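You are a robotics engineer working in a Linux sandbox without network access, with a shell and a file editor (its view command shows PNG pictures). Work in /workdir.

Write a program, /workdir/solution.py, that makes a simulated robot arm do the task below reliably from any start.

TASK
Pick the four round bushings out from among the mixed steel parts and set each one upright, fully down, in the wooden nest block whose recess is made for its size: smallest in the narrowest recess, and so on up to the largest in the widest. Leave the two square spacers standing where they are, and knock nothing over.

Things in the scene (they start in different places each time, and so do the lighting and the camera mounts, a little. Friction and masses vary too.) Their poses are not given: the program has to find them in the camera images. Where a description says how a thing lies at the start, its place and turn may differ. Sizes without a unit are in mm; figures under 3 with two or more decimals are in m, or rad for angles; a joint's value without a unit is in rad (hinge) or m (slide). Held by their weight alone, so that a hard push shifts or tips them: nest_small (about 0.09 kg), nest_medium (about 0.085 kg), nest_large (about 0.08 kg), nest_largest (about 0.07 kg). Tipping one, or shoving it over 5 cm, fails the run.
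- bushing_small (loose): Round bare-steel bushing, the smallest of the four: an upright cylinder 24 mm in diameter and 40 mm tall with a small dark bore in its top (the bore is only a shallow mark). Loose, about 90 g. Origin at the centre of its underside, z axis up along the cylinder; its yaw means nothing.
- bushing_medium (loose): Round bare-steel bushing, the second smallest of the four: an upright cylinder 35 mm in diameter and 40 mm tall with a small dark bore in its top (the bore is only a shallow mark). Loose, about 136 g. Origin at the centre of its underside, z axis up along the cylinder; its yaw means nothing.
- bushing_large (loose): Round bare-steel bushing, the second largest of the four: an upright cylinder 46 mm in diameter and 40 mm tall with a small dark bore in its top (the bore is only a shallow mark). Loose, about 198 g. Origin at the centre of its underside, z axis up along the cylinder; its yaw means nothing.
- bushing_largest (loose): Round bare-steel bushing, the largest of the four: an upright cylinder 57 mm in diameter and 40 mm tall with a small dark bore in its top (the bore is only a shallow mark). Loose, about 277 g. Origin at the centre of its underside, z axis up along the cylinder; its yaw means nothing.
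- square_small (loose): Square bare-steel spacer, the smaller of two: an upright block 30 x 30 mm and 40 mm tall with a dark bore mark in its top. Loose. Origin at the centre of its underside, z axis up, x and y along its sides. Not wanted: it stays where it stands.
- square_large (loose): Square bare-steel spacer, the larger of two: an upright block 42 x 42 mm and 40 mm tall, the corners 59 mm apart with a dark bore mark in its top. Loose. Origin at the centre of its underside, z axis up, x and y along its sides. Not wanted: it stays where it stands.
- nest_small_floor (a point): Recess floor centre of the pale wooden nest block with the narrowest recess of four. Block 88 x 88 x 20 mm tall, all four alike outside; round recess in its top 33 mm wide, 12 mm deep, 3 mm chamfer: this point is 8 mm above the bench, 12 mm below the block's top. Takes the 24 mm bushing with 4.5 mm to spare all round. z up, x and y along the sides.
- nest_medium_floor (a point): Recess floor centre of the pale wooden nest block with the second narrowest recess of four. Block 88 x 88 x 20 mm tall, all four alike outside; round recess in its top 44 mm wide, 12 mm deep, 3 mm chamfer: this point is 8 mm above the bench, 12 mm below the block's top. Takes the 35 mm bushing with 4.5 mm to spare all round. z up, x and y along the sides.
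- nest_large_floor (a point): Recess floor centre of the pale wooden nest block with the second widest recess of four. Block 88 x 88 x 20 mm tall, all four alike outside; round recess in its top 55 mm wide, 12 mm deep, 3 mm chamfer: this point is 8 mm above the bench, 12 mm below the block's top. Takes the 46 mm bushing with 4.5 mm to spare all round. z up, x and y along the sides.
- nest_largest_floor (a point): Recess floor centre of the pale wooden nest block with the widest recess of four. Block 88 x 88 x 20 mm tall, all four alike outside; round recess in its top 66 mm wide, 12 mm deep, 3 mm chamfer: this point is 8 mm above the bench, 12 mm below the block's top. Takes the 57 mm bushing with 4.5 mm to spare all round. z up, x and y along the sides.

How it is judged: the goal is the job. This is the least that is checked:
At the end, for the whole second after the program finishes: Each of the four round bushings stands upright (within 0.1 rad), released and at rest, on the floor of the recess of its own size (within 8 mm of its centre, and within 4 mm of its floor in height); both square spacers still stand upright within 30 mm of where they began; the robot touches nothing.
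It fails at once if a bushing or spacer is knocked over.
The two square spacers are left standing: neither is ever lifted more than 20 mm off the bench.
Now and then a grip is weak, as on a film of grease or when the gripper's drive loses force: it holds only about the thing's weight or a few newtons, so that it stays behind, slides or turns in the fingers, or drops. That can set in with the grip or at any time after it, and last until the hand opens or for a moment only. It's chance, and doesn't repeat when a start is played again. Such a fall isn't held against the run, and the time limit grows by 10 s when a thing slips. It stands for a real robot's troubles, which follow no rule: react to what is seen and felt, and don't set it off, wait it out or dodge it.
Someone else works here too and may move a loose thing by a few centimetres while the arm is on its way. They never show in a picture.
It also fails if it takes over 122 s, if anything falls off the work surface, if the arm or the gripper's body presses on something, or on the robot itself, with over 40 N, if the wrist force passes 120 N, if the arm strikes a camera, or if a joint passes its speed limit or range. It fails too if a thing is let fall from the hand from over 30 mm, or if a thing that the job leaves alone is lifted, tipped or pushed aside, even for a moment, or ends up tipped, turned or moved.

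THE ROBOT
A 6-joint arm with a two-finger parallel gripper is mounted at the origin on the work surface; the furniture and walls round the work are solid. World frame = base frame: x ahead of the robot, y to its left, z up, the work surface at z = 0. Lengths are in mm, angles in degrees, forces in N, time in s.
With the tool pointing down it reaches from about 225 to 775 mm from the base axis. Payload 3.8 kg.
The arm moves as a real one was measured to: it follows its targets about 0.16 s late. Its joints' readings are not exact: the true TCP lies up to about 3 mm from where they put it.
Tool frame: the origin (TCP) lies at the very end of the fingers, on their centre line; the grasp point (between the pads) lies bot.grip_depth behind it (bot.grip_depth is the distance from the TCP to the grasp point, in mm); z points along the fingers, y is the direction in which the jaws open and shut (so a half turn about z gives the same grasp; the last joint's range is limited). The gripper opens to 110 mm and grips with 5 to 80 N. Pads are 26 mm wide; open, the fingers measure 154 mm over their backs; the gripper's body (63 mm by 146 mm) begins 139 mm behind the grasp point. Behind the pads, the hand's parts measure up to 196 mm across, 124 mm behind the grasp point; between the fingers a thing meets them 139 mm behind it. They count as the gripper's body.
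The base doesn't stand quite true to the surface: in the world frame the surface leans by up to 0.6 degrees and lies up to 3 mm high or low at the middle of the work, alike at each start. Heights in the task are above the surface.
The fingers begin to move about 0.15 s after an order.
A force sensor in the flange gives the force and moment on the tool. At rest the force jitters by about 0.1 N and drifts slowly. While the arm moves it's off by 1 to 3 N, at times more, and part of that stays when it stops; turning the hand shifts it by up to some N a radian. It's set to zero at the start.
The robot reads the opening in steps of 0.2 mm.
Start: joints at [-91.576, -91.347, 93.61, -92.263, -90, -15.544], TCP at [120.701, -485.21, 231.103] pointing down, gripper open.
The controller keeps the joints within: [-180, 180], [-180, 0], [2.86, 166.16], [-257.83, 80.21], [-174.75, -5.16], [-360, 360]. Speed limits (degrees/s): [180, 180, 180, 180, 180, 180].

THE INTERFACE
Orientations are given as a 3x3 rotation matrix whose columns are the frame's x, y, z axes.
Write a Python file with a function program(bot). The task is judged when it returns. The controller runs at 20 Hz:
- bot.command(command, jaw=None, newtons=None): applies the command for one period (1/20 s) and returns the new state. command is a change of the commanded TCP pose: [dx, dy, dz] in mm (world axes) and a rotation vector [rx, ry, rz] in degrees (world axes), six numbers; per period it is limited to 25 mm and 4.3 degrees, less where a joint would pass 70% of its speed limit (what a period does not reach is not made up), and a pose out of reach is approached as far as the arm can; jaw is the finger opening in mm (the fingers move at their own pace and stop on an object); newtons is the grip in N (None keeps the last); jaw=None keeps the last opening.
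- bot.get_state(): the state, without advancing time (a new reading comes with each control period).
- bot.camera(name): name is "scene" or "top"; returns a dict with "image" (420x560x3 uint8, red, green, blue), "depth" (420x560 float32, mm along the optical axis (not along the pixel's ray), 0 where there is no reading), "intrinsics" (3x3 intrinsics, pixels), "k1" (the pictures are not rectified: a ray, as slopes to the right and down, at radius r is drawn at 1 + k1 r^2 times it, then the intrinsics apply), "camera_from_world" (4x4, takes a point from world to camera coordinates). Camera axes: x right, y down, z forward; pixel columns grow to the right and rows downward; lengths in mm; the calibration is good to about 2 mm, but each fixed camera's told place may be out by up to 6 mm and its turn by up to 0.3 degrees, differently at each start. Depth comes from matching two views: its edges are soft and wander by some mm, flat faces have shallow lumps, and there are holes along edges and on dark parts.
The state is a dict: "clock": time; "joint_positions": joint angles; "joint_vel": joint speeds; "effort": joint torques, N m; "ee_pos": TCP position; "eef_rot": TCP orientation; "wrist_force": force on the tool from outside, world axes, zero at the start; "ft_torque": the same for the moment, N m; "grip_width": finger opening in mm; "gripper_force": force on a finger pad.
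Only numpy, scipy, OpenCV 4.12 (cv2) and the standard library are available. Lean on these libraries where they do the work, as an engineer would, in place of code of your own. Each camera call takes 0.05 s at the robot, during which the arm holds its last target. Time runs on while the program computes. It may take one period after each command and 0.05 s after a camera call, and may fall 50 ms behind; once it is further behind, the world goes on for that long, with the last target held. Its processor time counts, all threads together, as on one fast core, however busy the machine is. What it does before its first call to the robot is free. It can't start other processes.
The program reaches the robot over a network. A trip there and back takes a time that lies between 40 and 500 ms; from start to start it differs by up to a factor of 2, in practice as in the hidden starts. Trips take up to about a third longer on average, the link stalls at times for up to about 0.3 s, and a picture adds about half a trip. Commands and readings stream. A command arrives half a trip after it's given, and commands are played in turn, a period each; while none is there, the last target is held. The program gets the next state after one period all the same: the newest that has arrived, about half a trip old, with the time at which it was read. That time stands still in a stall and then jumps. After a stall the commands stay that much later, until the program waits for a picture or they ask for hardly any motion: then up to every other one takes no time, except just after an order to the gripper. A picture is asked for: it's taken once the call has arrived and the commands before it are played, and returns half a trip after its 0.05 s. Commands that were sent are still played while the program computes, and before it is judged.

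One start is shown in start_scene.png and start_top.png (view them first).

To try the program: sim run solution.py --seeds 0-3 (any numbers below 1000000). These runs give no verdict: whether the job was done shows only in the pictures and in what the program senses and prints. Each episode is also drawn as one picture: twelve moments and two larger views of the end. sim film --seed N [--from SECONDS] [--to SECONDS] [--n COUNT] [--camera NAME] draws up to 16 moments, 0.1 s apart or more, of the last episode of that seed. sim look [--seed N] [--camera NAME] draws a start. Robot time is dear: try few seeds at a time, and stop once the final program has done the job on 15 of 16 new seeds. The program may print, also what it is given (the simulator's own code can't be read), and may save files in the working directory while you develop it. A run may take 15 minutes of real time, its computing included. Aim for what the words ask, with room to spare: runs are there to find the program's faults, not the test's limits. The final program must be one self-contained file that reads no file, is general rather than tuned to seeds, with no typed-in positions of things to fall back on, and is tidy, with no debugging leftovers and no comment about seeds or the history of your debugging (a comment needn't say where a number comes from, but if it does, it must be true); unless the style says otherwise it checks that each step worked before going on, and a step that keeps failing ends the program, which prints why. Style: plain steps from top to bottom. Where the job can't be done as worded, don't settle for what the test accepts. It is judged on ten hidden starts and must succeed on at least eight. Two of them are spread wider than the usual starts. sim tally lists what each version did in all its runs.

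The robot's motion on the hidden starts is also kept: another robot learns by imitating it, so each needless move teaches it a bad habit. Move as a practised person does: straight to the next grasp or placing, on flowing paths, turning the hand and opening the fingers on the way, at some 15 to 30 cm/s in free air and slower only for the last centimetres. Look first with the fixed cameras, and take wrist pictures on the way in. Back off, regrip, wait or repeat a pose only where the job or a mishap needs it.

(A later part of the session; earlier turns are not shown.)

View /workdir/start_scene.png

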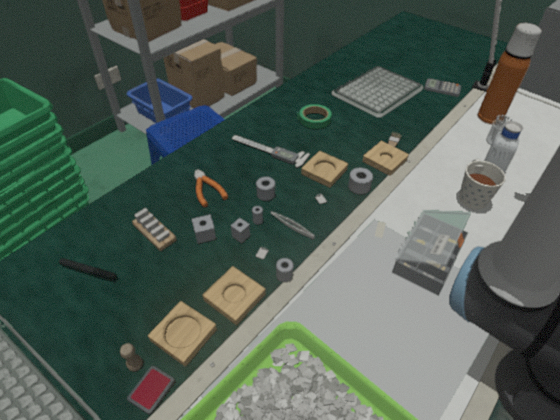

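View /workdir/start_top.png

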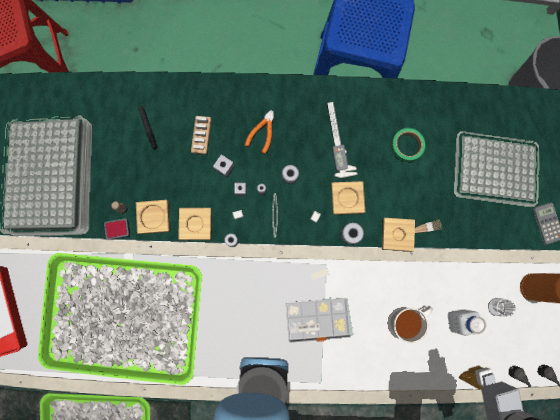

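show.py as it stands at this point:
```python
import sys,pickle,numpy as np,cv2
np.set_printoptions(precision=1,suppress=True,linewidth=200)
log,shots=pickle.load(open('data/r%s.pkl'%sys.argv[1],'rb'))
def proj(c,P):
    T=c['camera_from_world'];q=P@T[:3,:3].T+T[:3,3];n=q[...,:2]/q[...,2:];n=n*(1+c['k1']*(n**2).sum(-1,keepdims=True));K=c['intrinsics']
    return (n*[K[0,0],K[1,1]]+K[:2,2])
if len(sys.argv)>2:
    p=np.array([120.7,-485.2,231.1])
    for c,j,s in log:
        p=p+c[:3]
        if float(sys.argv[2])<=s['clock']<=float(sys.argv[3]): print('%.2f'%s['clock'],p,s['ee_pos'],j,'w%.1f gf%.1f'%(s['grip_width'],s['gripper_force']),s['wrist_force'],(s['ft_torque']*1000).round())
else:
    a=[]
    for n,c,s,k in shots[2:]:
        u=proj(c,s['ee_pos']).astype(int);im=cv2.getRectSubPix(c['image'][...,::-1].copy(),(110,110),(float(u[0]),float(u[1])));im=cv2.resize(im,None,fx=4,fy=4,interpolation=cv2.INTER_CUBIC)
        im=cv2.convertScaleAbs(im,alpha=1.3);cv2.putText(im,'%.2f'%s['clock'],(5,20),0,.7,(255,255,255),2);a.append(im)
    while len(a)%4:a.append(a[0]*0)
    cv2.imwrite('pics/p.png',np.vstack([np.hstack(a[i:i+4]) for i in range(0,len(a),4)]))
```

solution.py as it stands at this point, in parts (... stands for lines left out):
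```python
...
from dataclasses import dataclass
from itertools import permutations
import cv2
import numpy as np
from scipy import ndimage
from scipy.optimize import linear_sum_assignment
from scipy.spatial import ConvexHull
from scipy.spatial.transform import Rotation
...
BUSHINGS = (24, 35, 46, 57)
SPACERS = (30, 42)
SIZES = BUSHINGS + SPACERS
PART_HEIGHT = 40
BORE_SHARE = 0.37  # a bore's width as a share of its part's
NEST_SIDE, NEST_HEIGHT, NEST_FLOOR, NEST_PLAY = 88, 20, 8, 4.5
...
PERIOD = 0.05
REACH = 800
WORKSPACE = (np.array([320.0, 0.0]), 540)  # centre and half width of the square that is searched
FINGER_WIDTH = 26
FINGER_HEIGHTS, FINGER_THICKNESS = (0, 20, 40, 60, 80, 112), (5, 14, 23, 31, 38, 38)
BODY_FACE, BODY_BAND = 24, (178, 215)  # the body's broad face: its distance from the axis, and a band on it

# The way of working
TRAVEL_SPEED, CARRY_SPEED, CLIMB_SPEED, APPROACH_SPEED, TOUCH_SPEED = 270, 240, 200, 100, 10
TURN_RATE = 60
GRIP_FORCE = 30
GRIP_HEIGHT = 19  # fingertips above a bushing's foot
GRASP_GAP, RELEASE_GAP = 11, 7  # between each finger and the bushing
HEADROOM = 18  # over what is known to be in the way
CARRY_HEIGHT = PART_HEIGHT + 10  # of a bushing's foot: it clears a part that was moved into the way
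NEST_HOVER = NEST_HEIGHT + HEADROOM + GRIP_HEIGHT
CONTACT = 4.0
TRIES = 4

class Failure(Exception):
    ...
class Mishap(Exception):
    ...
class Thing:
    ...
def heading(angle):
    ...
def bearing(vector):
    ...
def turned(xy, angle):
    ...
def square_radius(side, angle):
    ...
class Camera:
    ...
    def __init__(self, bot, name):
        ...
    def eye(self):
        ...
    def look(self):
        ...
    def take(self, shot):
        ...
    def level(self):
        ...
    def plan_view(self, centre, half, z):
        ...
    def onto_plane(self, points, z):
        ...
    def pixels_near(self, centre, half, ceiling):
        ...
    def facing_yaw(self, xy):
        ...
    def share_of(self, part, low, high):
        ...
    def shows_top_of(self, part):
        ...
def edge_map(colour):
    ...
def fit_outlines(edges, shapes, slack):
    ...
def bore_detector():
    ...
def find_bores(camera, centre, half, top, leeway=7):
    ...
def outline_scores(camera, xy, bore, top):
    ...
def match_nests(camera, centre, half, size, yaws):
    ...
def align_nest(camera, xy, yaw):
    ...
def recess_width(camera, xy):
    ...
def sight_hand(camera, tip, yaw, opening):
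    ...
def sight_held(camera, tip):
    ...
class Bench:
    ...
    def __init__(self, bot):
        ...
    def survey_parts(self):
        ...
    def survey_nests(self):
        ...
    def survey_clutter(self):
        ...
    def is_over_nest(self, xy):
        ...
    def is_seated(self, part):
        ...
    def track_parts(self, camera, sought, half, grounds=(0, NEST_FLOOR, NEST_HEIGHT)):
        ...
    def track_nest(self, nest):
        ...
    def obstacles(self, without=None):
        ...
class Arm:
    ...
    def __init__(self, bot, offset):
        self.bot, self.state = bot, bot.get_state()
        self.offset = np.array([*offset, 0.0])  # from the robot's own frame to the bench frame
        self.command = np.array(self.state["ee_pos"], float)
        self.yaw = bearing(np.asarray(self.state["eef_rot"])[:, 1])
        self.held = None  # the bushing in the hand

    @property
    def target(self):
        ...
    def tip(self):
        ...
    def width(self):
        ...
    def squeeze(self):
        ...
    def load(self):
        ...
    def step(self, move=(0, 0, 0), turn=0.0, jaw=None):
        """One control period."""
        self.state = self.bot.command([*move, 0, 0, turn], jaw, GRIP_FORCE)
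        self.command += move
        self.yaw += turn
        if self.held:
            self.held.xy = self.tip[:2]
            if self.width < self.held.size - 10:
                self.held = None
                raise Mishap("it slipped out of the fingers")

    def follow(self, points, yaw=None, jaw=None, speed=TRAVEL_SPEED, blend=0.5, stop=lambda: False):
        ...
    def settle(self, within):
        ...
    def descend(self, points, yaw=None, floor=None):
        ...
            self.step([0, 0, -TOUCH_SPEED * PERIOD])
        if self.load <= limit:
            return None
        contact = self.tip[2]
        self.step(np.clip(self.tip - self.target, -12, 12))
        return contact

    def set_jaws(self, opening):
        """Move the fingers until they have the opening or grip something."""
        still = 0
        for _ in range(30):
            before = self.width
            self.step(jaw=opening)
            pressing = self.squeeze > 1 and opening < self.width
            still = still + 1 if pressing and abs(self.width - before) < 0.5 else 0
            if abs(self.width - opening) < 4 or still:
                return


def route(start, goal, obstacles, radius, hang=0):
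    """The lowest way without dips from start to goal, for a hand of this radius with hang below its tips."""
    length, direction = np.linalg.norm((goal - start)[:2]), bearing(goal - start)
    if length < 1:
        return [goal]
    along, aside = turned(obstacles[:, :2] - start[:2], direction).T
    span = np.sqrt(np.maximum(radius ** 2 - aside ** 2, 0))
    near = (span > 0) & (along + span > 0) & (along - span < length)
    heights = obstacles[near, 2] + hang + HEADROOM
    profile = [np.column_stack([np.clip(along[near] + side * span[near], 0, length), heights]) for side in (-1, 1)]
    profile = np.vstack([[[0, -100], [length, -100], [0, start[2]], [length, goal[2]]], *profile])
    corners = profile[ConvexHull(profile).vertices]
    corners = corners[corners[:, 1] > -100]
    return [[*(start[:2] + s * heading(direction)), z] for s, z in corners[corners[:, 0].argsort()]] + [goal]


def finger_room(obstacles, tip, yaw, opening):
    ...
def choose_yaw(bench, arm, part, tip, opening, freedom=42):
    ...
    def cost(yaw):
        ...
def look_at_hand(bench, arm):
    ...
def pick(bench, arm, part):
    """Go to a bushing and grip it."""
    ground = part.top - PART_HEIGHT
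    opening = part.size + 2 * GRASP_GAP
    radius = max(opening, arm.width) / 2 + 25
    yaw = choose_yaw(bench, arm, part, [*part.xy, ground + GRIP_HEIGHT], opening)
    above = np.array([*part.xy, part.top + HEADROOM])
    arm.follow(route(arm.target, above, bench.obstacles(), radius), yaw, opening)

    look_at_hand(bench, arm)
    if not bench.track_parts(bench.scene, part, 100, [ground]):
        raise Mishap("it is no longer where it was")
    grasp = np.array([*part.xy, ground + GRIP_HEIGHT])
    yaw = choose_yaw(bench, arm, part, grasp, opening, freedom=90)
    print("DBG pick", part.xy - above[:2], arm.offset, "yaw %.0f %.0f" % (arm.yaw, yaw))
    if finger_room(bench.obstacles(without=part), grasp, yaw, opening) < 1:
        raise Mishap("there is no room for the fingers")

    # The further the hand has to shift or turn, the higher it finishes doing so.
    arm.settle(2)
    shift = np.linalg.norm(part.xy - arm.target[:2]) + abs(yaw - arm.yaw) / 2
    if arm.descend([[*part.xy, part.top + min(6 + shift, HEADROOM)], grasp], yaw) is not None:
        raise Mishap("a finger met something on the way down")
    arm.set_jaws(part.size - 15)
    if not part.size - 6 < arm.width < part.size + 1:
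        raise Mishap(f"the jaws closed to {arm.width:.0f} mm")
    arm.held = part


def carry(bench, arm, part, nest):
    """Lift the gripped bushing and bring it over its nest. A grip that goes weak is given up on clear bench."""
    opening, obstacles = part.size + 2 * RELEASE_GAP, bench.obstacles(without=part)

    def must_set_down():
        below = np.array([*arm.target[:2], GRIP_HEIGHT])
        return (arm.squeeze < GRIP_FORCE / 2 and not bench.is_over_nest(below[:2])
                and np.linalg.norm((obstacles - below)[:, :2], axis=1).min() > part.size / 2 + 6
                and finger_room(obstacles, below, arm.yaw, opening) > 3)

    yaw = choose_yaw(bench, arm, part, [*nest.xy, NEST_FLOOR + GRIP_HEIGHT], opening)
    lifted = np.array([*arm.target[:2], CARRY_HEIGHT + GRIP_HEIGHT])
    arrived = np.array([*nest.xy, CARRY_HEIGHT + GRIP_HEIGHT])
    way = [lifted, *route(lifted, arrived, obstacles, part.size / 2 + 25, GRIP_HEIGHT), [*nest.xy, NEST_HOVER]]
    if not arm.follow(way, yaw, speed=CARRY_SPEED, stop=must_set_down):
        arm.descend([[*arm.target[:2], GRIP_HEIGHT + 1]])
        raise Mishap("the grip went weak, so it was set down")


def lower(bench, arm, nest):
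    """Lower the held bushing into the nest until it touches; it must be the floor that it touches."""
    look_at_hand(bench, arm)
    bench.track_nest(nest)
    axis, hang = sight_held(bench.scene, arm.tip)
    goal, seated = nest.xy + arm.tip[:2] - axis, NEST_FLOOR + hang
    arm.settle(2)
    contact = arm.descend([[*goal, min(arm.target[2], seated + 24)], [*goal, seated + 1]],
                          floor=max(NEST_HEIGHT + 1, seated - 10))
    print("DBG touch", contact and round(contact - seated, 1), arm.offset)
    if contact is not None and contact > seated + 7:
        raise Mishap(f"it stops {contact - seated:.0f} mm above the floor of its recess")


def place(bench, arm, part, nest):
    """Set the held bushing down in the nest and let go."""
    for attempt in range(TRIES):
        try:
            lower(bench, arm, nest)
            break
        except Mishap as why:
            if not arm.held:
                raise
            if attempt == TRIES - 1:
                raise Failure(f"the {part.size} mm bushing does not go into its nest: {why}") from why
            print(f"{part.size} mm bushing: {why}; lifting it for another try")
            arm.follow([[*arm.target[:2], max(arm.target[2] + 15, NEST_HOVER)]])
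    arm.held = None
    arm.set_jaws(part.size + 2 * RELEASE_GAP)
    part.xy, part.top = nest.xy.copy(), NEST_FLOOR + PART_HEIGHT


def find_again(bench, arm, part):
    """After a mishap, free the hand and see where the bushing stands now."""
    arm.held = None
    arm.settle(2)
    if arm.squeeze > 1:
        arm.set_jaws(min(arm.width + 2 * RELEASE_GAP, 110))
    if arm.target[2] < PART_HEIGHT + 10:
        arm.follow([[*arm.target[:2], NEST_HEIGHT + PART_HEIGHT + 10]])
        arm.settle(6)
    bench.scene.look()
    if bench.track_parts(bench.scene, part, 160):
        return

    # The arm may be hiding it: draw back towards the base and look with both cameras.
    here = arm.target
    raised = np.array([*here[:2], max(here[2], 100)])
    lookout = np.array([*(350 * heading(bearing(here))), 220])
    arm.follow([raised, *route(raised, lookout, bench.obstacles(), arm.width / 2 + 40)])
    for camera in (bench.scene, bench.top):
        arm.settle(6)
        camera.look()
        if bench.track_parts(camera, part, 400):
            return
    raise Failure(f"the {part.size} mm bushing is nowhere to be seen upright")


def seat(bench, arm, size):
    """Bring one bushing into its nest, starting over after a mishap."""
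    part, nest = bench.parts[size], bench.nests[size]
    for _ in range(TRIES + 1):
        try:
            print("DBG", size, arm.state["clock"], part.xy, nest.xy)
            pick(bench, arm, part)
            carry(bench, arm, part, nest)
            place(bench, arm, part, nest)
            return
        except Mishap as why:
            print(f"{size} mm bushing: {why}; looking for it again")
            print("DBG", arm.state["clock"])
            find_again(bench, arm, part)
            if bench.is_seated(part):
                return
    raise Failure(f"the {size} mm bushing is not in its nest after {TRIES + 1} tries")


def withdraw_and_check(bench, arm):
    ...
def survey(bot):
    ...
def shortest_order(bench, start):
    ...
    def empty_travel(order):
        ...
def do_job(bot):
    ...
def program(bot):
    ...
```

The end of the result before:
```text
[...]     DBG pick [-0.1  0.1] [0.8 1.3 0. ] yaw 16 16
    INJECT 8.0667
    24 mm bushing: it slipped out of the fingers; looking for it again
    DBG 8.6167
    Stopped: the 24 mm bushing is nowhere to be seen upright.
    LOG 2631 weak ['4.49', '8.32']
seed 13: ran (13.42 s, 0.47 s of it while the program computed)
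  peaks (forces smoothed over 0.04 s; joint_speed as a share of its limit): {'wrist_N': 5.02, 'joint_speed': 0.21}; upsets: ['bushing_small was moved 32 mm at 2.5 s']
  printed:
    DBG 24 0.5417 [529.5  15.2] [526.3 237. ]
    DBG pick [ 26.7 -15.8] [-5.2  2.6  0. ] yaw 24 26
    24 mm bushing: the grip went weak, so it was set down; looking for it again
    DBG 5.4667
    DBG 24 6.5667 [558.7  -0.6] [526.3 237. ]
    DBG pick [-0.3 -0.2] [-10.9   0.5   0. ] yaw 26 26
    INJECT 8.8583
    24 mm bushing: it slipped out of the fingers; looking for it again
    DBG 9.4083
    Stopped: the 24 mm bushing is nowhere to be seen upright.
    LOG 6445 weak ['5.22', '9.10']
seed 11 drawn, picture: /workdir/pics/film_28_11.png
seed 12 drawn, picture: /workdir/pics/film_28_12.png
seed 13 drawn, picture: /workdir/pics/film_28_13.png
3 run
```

```bash
cd /workdir; python3 show.py 6445; python3 show.py 6445 5.0 7.4
```

View /workdir/pics/p.png

View /workdir/pics/film_28_12.png

```text
5.02 [561.4  -3.2  19. ] [561.4  -3.3  19.3] 9 w20.8 gf29.9 [-0.4 -0.4  2.1] [-102.  263.    3.]
5.07 [561.4  -3.2  19. ] [561.4  -3.3  19.2] 9 w20.8 gf29.9 [-1.3 -0.5  3.3] [-124.  440.    3.]
5.12 [561.4  -3.2  19.2] [561.5  -3.3  19.2] None w20.8 gf29.9 [-1.2 -0.6  3.9] [-110.  515.    1.]
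5.17 [561.4  -3.2  20.1] [561.5  -3.3  19.2] None w20.8 gf29.9 [-1.1 -0.6  4.2] [-102.  528.    1.]
5.22 [561.4  -3.2  22.3] [561.5  -3.3  19.2] None w22.2 gf6.1 [-1.5 -0.9  3.7] [-167.  552.    7.]
5.26 [561.4  -3.2  22.1] [561.4  -3.3  19.3] None w22.2 gf6.0 [-1.2 -0.6  2.9] [-162.  435.    7.]
5.32 [561.4  -3.2  21.5] [561.3  -3.3  19.6] None w22.0 gf6.0 [ 0.2 -0.4 -0.7] [-30. -34.   3.]
5.37 [561.4  -3.2  20.8] [561.3  -3.2  20.3] None w22.0 gf6.0 [ 0.3 -0.5 -0.6] [-12.   7.  13.]
5.42 [561.4  -3.2  20.2] [561.4  -3.2  21. ] None w22.0 gf6.0 [ 0.3 -0.4 -0.8] [-19.  -4.   1.]
5.47 [561.4  -3.2  20. ] [561.4  -3.2  21.3] None w22.0 gf6.0 [ 0.4 -0.4 -0.5] [-10.  -7.  -3.]
5.52 [561.4  -3.2  20. ] [561.4  -3.2  21.1] 36.018 w22.0 gf6.0 [ 0.2 -0.2 -0.6] [-15.   5.  12.]
5.57 [561.4  -3.2  20. ] [561.4  -3.2  20.8] 36.018 w20.8 gf30.0 [ 0.6 -0.6 -0.7] [-11.   3.   6.]
5.62 [561.4  -3.2  20. ] [561.3  -3.2  20.4] 36.018 w20.8 gf30.0 [ 0.3 -0.3 -0.5] [-24.  -5.  11.]
5.67 [561.4  -3.2  20. ] [561.3  -3.2  20.2] 36.018 w20.8 gf30.0 [ 0.5 -0.4 -1. ] [-19.  -5.  13.]
5.72 [561.4  -3.2  20. ] [561.3  -3.2  20.1] 36.018 w24.0 gf0.3 [ 0.4 -0.3 -0.5] [-23.   4.  20.]
5.77 [561.4  -3.2  20. ] [561.4  -3.2  20.1] 36.018 w31.7 gf0.0 [ 0.7 -0.4  0.3] [-17.   4.   8.]
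5.82 [561.4  -3.2  20. ] [561.4  -3.2  20. ] 36.018 w34.5 gf0.0 [ 0.3 -0.1  0.3] [-13.  -7.   8.]
5.87 [561.4  -3.2  20.2] [561.4  -3.2  20. ] None w35.6 gf0.0 [ 0.7 -0.1  0.3] [-22.  -7.  12.]
5.92 [561.4  -3.2  21.1] [561.4  -3.2  20. ] None w35.8 gf0.0 [ 0.7 -0.2  0.1] [-2. -6. 13.]
5.96 [561.4  -3.2  23.3] [561.4  -3.2  20. ] None w36.0 gf0.0 [ 0.7 -0.2  0.3] [-6. -5. 12.]
6.02 [561.4  -3.2  27.3] [561.4  -3.2  20.1] None w36.0 gf0.0 [ 0.5 -0.1  0.1] [-4. -8. 21.]
6.07 [561.4  -3.2  33.3] [561.3  -3.2  20.5] None w36.0 gf0.0 [ 0.7 -0.4  0.1] [-9.  1.  5.]
6.12 [561.4  -3.2  40.9] [561.3  -3.2  21.5] None w36.0 gf0.0 [ 0.5  0.1 -0.7] [-5. 11.  0.]
6.17 [561.4  -3.2  49.1] [561.2  -3.2  23.6] None w36.0 gf0.0 [ 0.7  0.2 -0.8] [-9. -7.  3.]
6.22 [561.4  -3.2  56.7] [561.2  -3.2  27.1] None w36.0 gf0.0 [ 0.6 -0.7 -0.1] [-3.  3. -2.]
6.27 [561.4  -3.2  62.7] [561.2  -3.2  32.2] None w36.0 gf0.0 [ 1.1  0.1 -0.9] [3. 7. 2.]
6.32 [561.4  -3.2  66.7] [561.3  -3.2  38.5] None w36.0 gf0.0 [ 0.2 -0.2 -0.9] [ 3.  4. -4.]
6.37 [561.4  -3.2  68.9] [561.5  -3.2  45.5] None w36.0 gf0.0 [ 0.8 -0.8  0.2] [ -7. -13.  -4.]
6.42 [561.4  -3.2  69.8] [561.6  -3.3  52.2] None w36.0 gf0.0 [ 0.7 -0.2  1.2] [-7. -8.  7.]
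6.47 [561.4  -3.2  70. ] [561.7  -3.3  58.1] None w36.0 gf0.0 [ 0.6 -0.6  0.3] [ 6. -9.  3.]
6.52 [561.4  -3.2  70. ] [561.8  -3.3  62.6] None w36.0 gf0.0 [ 0.7 -0.1  0.2] [-2.  9. 14.]
6.57 [561.4  -3.2  70. ] [561.7  -3.3  65.7] None w36.0 gf0.0 [ 0.9 -0.1  0.4] [-9.  9.  4.]
6.79 [561.5  -3.2  69.8] [561.5  -3.2  69.7] None w36.0 gf0.0 [ 0.1 -0.4 -0.3] [12. 14. -5.]
6.84 [561.6  -3.2  69.1] [561.5  -3.2  69.9] None w36.0 gf0.0 [-0.  -0.5 -0.4] [16.  2. -1.]
6.89 [561.9  -3.2  67.6] [561.5  -3.2  69.9] None w36.0 gf0.0 [-0.2 -0.5 -0.4] [18. 11. -5.]
6.94 [562.3  -3.2  65.6] [561.5  -3.2  69.9] None w36.0 gf0.0 [-0.  -0.2 -0.3] [ 5. 13. -0.]
6.99 [562.8  -3.2  63.2] [561.6  -3.2  69.6] None w36.0 gf0.0 [ 0.2 -0.7  0.2] [-0.  9. -7.]
7.03 [563.3  -3.2  61. ] [561.7  -3.2  69. ] None w36.0 gf0.0 [ 0.7 -1.   0.4] [2. 5. 4.]
7.09 [563.6  -3.2  59.3] [562.   -3.2  67.7] None w36.0 gf0.0 [ 0.3 -0.6  0.1] [ 3.  5. 12.]
7.14 [563.8  -3.2  58.4] [562.3  -3.2  66. ] 46 w36.0 gf0.0 [ 0.8 -0.5  0.5] [-20.   0.  10.]
7.19 [563.9  -3.2  58. ] [562.7  -3.2  64.1] 46 w36.0 gf0.0 [ 0.2 -0.2  0.7] [-19.   5.   4.]
7.24 [563.9  -3.2  58. ] [563.   -3.2  62.3] 46 w36.0 gf0.0 [ 0.2 -0.1  0.7] [-36. -14.   9.]
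```

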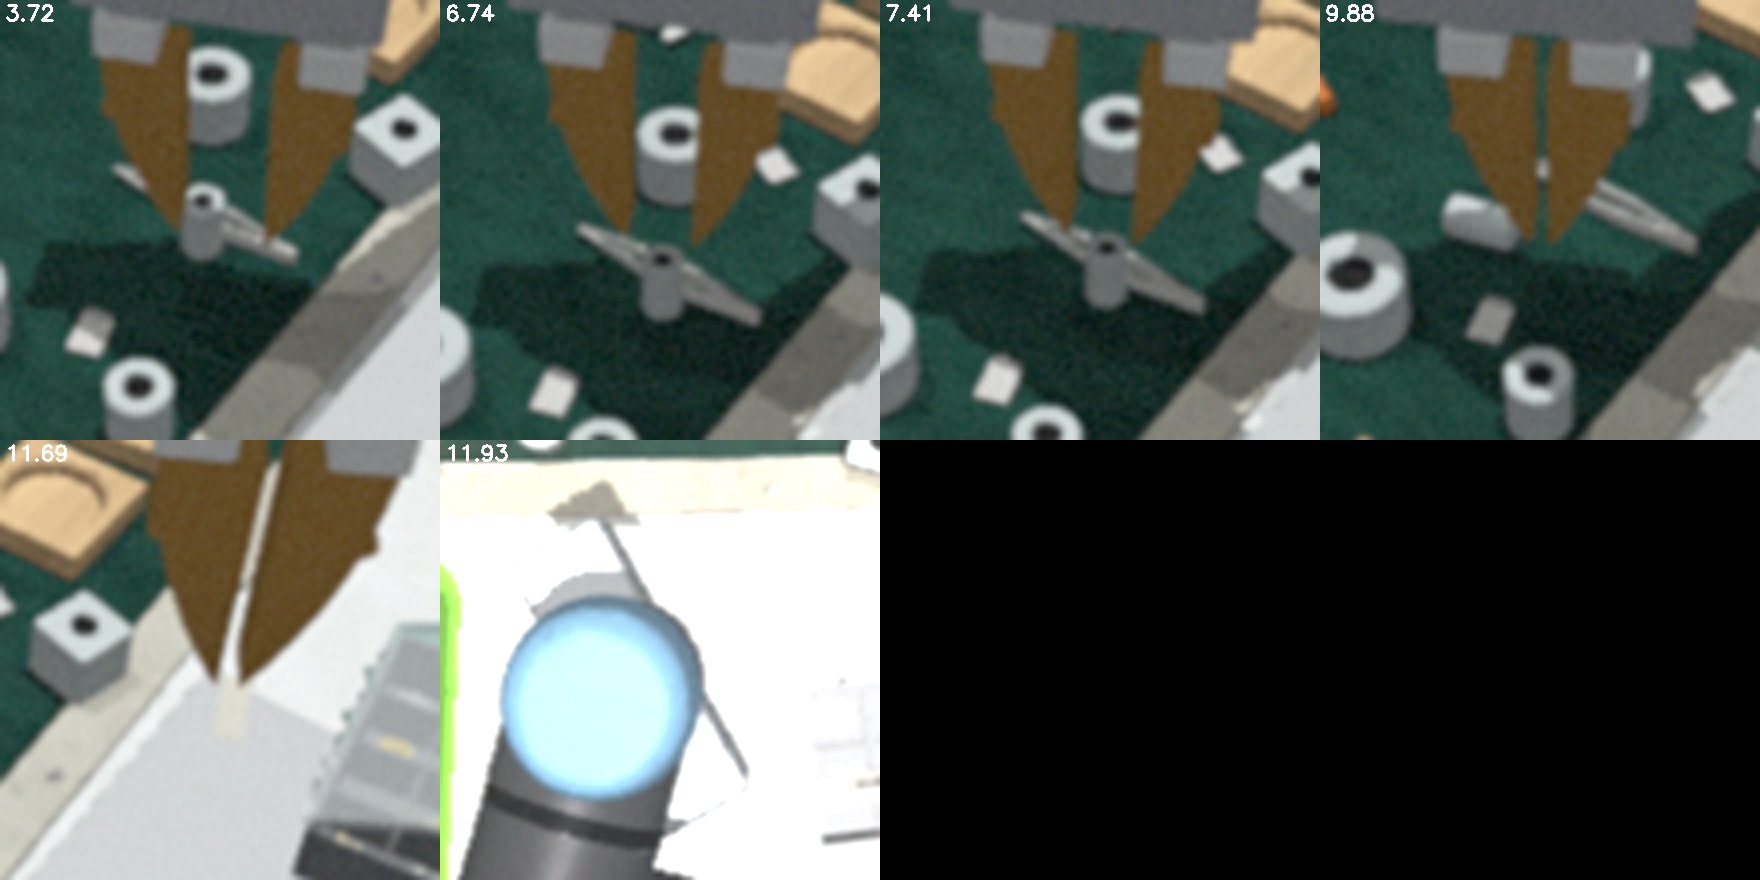

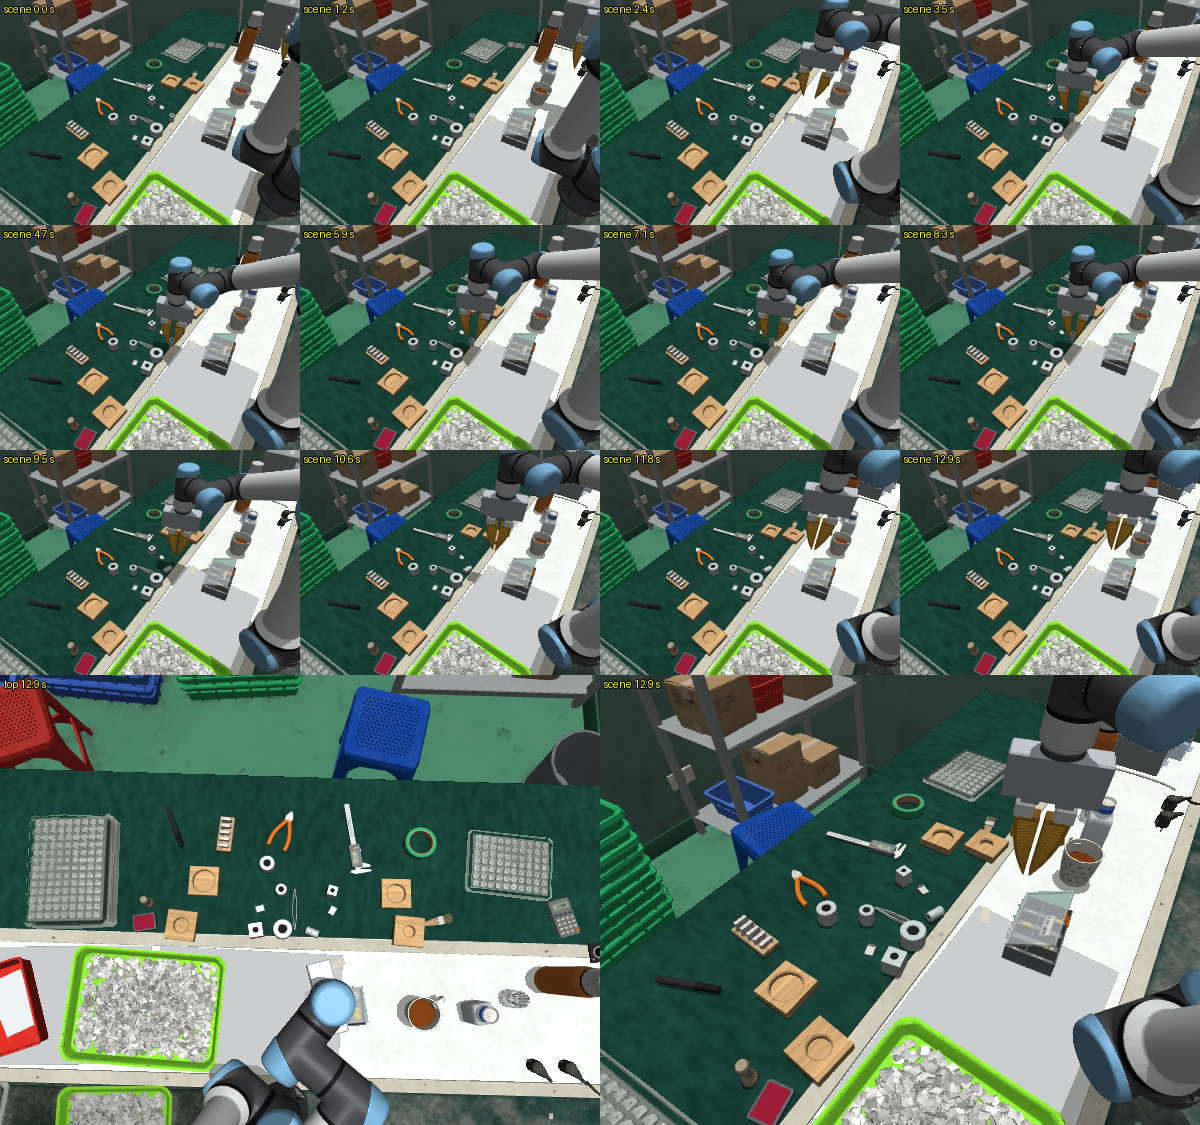

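```bash
cd /workdir; python3 - <<'E'
s=open('solution.py').read()
def rep(a,b):
    global s
    assert s.count(a)>=1,a
    s=s.replace(a,b)
def cut(a,b,new):
    global s
    i=s.index(a);j=s.index(b,i);s=s[:i]+new+s[j:]
rep("        self.held = None  # the bushing in the hand\n","        self.held = None  # the bushing in the hand\n        self.weak_periods = 0  # for how long the fingers have pressed with less than half their force\n")
rep("        self.yaw += turn\n","        self.yaw += turn\n        self.weak_periods = self.weak_periods + 1 if self.squeeze < GRIP_FORCE / 2 else 0\n")
rep("return (arm.squeeze < GRIP_FORCE / 2 and","return (arm.weak_periods > 1 and")
cut("    def set_jaws(","def route(",'''    def set_jaws(self, opening, within=4):
        """Move the fingers until they have the opening or grip something."""
        for _ in range(30):
            before = self.width
            if abs(before - opening) < within:
                return
            self.step(jaw=opening)
            if opening < self.width and self.squeeze > 1 and abs(self.width - before) < 0.5:
                return

    def release(self):
        """Open the fingers just clear of what they grip."""
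        self.held = None
        self.set_jaws(min(self.width + RELEASE_OPENING, 110))


''')
rep("GRASP_GAP, RELEASE_GAP = 11, 7  # between each finger and the bushing","GRASP_OPENING, RELEASE_OPENING = 22, 16  # how much wider than a bushing the jaws are set")
rep("2 * GRASP_GAP","GRASP_OPENING")
rep('''    arm.held = None
    arm.set_jaws(part.size + 2 * RELEASE_GAP)
''','''    arm.release()
''')
rep("        arm.set_jaws(min(arm.width + 2 * RELEASE_GAP, 110))","        arm.release()")
rep("2 * RELEASE_GAP","RELEASE_OPENING")
rep("radius), yaw, opening)\n","radius), yaw, opening)\n    arm.set_jaws(opening, within=1)\n")
rep('''    """Lift the gripped bushing and bring it over its nest. A grip that goes weak is given up on clear bench."""''','''    """Lift the gripped bushing and bring it over its nest; says whether it got there.

    If the grip goes weak over clear bench, the bushing is set down there before it can fall.
    """''')
cut("    if not arm.follow(way,","def lower(",'''    if arm.follow(way, yaw, speed=CARRY_SPEED, stop=must_set_down):
        return True
    arm.descend([[*arm.target[:2], GRIP_HEIGHT]])
    arm.release()
    part.xy, part.top = arm.target[:2], PART_HEIGHT
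    return False


''')
rep('''            carry(bench, arm, part, nest)
            place(bench, arm, part, nest)
            return
''','''            if carry(bench, arm, part, nest):
                place(bench, arm, part, nest)
                return
            print(f"{size} mm bushing: the grip went weak; gripping it afresh")
''')
rep('''    arm.held = None
    arm.settle(2)
    if arm.squeeze > 1:''','''    arm.settle(2)
    if arm.squeeze > 1:''')
open('solution.py','w').write(s)
E
sed -i 's/PLAN = .*/PLAN = {1: ("weak", 13), 3: ("drop", 16), 5: ("drop", 22)}/' inject.py; cat solution.py inject.py > dev.py; sim run dev.py --seeds 14-16 | grep -v -E "DBG (nest|end)"
```

```text
seed 14: ran (39.49 s, 0.3 s of it while the program computed)
  peaks (forces smoothed over 0.04 s; joint_speed as a share of its limit): {'wrist_N': 81.89, 'joint_speed': 0.24}
  printed:
    DBG 57 0.55 [673.3  35.9] [ 645.7 -261.7]
    DBG pick [-0.2  0.9] [-1.5  7.5  0. ] yaw 36 36
    57 mm bushing: the grip went weak; gripping it afresh
    DBG 57 7.4917 [ 655.6 -153.6] [ 645.7 -261.7]
    DBG pick [2.  0.7] [0.5 8.7 0. ] yaw 20 18
    INJECT 10.4333
    DBG held [-0.4  6. ] slide 4.4
    57 mm bushing: it slipped out of the fingers; looking for it again
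    DBG 11.0667
    DBG 46 13.9167 [712.6 -91.3] [618.  188.3]
    DBG pick [-0.2 -0.5] [-0.6  7.4  0. ] yaw 30 30
    DBG held [ 0.4 -1. ] slide -1.3
    DBG touch -0.2 [-1.3  6.8  0. ]
    DBG 24 19.7417 [508.3 141.9] [543.7 312. ]
    DBG pick [-0.3  0.5] [0.3 8.2 0. ] yaw 28 26
    DBG held [ 0.6 -0.8] slide -1.3
    DBG touch -0.2 [-2.7  6.1  0. ]
    DBG 35 24.875 [487.7  86.9] [ 591.7 -384.3]
    DBG pick [2.2 0.4] [0.1 9.7 0. ] yaw 44 44
    DBG held [-0.4  0.1] slide 0.1
    DBG touch 0.9 [1.  9.7 0. ]
    57 mm bushing: not seen in its nest; looking for it again
    DBG 57 32.725 [ 650.2 -269.9] [ 645.7 -261.7]
    DBG pick [-0.3  0.1] [0.7 6.8 0. ] yaw 34 34
    DBG held [ 0.2 -0.7] slide -0.5
    DBG touch 0.2 [1.9 7.1 0. ]
    Done: the four bushings are in their nests.
    LOG 6648 weak ['5.79', '10.82']
seed 15: ran (15.47 s, 0.48 s of it while the program computed)
  peaks (forces smoothed over 0.04 s; joint_speed as a share of its limit): {'wrist_N': 13.53, 'joint_speed': 0.22}
  printed:
    DBG 35 0.6083 [ 508.1 -149. ] [ 577. -253.]
    DBG pick [0.  0.1] [-3.3 -1.6  0. ] yaw 18 18
    DBG held [0.6 1.2] slide 0.9
    DBG touch 0.1 [-3.2 -1.3  0. ]
    DBG 24 7.125 [ 654.5 -122.2] [602.3 288.7]
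    DBG pick [-0.6  1. ] [-3.7 -2.3  0. ] yaw 28 28
    INJECT 10.6167
    24 mm bushing: it slipped out of the fingers; looking for it again
    DBG 11.1667
    Stopped: the 24 mm bushing is nowhere to be seen upright.
    LOG 5754 weak ['4.99']
seed 16: stopped at 10.34 s: the force at the wrist passed 120 N (10.34 s, 0.35 s of it while the program computed)
  peaks (forces smoothed over 0.04 s; joint_speed as a share of its limit): {'wrist_N': 120.62, 'joint_speed': 0.22}; upsets: ['bushing_small was moved 20 mm at 3.3 s']
  printed:
    DBG 46 0.575 [498.3   5.1] [ 530. -222.]
    DBG pick [-0.5  1. ] [0.9 3.2 0. ] yaw 22 22
    46 mm bushing: the grip went weak; gripping it afresh
    DBG 46 6.7083 [ 519.5 -147.5] [ 530. -222.]
    DBG pick [2.4 1.6] [2.  4.8 0. ] yaw 14 18
    INJECT 9.4833
    DBG held [0.6 0.3] slide 0.2
    46 mm bushing: it slipped out of the fingers; looking for it again
    DBG 10.1083
    LOG 4802 weak ['5.16', '9.81']
seed 14 drawn, picture: /workdir/pics/film_31_14.png
seed 15 drawn, picture: /workdir/pics/film_31_15.png
seed 16 drawn, picture: /workdir/pics/film_31_16.png
3 run
```

```bash
cd /workdir; python3 show.py 4802 9.3 10.5; echo; python3 show.py 6648 10.3 11.8; python3 show.py 6648
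```

View /workdir/pics/p.png

```text
9.33 [ 527.5 -221.8   63.2] [ 524.4 -189.2   71.1] None w43.2 gf30.0 [-0.7  0.1 -0.9] [-2. -1.  7.]
9.38 [ 527.8 -224.9   60.6] [ 525.4 -198.5   70. ] None w43.2 gf30.0 [-0.4 -0.4 -2.3] [-125.   -4.    2.]
9.43 [ 528.  -226.3   58.7] [ 526.2 -206.8   68. ] None w43.2 gf30.0 [-0.2 -0.4 -1.5] [-218.  -24.    5.]
9.48 [ 528.  -226.7   57.5] [ 526.7 -213.6   65.6] None w43.2 gf30.0 [ 0.  -1.4 -1.6] [-251.  -30.   -1.]
9.53 [ 528.  -226.7   57.1] [ 527.2 -218.6   63.2] None w43.2 gf30.0 [ 0.2 -0.7 -2. ] [-243.  -22.   -0.]
9.58 [ 528.  -226.7   57. ] [ 527.4 -222.    61. ] None w43.2 gf30.0 [-0.1 -0.4 -1.9] [-181.  -14.   -0.]
9.63 [ 528.  -226.7   57. ] [ 527.6 -224.1   59.4] None w43.2 gf30.0 [-0.1 -0.5 -2.4] [-126.    2.  -10.]
9.81 [ 528.  -226.8   56.6] [ 527.9 -226.4   57.2] None w49.5 gf0.0 [ 0.  -0.1  0.4] [-17.  -8.  -7.]
9.86 [ 527.7 -226.9   54.9] [ 528.  -226.6   57.1] None w49.9 gf0.0 [0.1 0.1 0.3] [-11. -19.  -2.]
9.91 [ 527.4 -227.    51.6] [ 528.  -226.7   57. ] None w49.9 gf0.0 [0.3 0.3 0.9] [ -8. -24.  12.]
9.96 [ 527.2 -227.1   47.1] [ 528.  -226.8   56.6] None w49.9 gf0.0 [-0.1  0.4  0.8] [-11. -33.   6.]
10.01 [ 527.1 -227.2   42.1] [ 527.9 -226.9   55.5] None w49.9 gf0.0 [0.2 0.2 1.4] [  1. -25.   5.]
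10.06 [ 527.1 -227.2   37.2] [ 527.7 -227.    53.3] None w41.2 gf0.0 [ 0.2 -0.3  0.8] [-1. 11. -1.]
10.11 [ 527.1 -227.2   32.8] [ 527.6 -227.1   50.1] None w34.5 gf0.0 [-0.1 -0.1  1.1] [ -8. -29.  13.]
10.16 [ 527.1 -227.2   32.8] [ 527.9 -227.5   47. ] None w32.3 gf25.3 [-11.    7.6  50.4] [2480. 3603.   44.]
10.21 [ 527.1 -227.2   32.8] [ 529.2 -228.6   45.3] None w31.9 gf42.9 [-16.9  10.5  85. ] [3587. 5209.  116.]
10.26 [ 527.1 -227.2   32.8] [ 530.4 -229.5   44.2] None w31.9 gf51.8 [-22.2  13.3 107.2] [4400. 6440.  154.]
10.31 [ 527.1 -227.2   32.8] [ 531.3 -230.1   43.7] None w32.1 gf57.3 [-23.9  15.1 121. ] [4877. 6942.  179.]

10.33 [ 646.2 -260.9   64.8] [ 651.  -219.1   68. ] None w54.3 gf30.0 [ 0.5  0.3 -3. ] [-18.  -5. -20.]
10.38 [ 645.7 -265.9   62.4] [ 649.8 -230.1   67.9] None w54.3 gf30.0 [-0.4 -0.1 -3.4] [-105.    8.    3.]
10.43 [ 645.4 -268.8   60.2] [ 648.6 -240.4   67.2] None w54.3 gf30.0 [ 0.5 -0.9 -2.7] [-202.   13.    7.]
10.48 [ 645.2 -270.    58.5] [ 647.6 -249.4   65.9] None w54.3 gf30.0 [-0.2 -0.7 -2.9] [-272.   38.   -5.]
10.53 [ 645.2 -270.3   57.4] [ 646.7 -256.6   64.2] None w54.3 gf30.0 [ 0.3 -0.8 -2.7] [-301.   38.   -6.]
10.58 [ 645.2 -270.4   57.1] [ 646.  -261.9   62.3] None w54.3 gf30.0 [ 0.8 -0.7 -3.1] [-279.   36.   -5.]
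10.63 [ 645.2 -270.4   57. ] [ 645.5 -265.5   60.4] None w54.3 gf30.0 [-0.3 -0.3 -3.3] [-232.   18.  -18.]
10.82 [ 645.1 -270.4   56.6] [ 645.1 -270.    57.4] None w60.8 gf0.0 [-0.2  0.5 -0.3] [-48.   6. -14.]
10.87 [ 644.8 -270.5   55. ] [ 645.2 -270.1   57.2] None w61.0 gf0.0 [-0.2  0.5 -0.2] [-29.   3. -13.]
10.92 [ 644.5 -270.6   51.8] [ 645.2 -270.2   57.1] None w61.0 gf0.0 [0.2 0.9 0.5] [-14.   6. -16.]
10.97 [ 644.2 -270.7   47.3] [ 645.2 -270.4   56.7] None w61.0 gf0.0 [0.2 0.9 0.6] [-13. -14.  -8.]
11.02 [ 644.1 -270.7   42.3] [ 645.1 -270.5   55.8] None w54.1 gf0.0 [0.3 0.9 0.6] [ -0. -12. -14.]
11.07 [ 644.1 -270.7   37.8] [ 644.9 -270.5   53.9] None w46.3 gf0.0 [0.6 0.3 1.4] [ 0. 23. -3.]
11.12 [ 644.1 -270.7   37.8] [ 644.7 -270.7   50.9] None w43.4 gf0.0 [0.2 0.3 1.2] [-11.   4. -12.]
11.17 [ 644.1 -270.7   37.8] [ 644.8 -270.9   47.7] None w42.6 gf17.9 [-7.7  5.1 35.2] [1796. 2576.   -8.]
11.22 [ 644.1 -270.7   37.8] [ 645.5 -271.4   46.5] None w42.2 gf28.8 [-14.5   9.4  57.4] [2875. 4829.   17.]
11.27 [ 644.1 -270.7   37.8] [ 646.  -271.8   46. ] None w42.2 gf34.1 [-17.8  10.9  68.1] [3386. 6016.   95.]
11.32 [ 644.1 -270.7   37.8] [ 646.2 -272.    45.7] None w42.2 gf36.7 [-20.   11.9  73.1] [3648. 6642.  110.]
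11.37 [ 644.1 -270.7   37.8] [ 646.4 -272.1   45.6] None w42.2 gf37.8 [-20.8  12.2  75.4] [3749. 6928.  125.]
11.42 [ 644.1 -270.7   37.8] [ 646.4 -272.2   45.6] None w42.2 gf38.4 [-21.5  12.4  76.5] [3817. 7094.  139.]
11.47 [ 644.1 -270.7   37.8] [ 646.5 -272.2   45.5] None w42.2 gf38.8 [-21.4  12.6  77. ] [3844. 7177.  134.]
11.52 [ 644.1 -270.7   37.8] [ 646.5 -272.3   45.5] None w42.2 gf38.9 [-21.9  12.4  77.5] [3835. 7190.  150.]
11.57 [ 644.1 -270.7   37.8] [ 646.5 -272.3   45.5] None w42.2 gf39.0 [-21.9  12.3  78. ] [3861. 7218.  150.]
11.62 [ 644.1 -270.7   37.8] [ 646.5 -272.3   45.5] None w42.2 gf39.0 [-21.8  12.3  78. ] [3865. 7246.  151.]
11.67 [ 644.1 -270.7   37.8] [ 646.5 -272.3   45.5] None w42.2 gf39.0 [-21.8  12.2  78. ] [3870. 7233.  150.]
11.72 [ 644.1 -270.7   37.8] [ 646.5 -272.3   45.5] None w42.2 gf39.1 [-22.1  12.5  78.2] [3862. 7257.  157.]
11.77 [ 644.1 -270.7   37.8] [ 646.5 -272.3   45.5] None w42.2 gf39.1 [-22.1  12.5  77.9] [3861. 7256.  152.]
```

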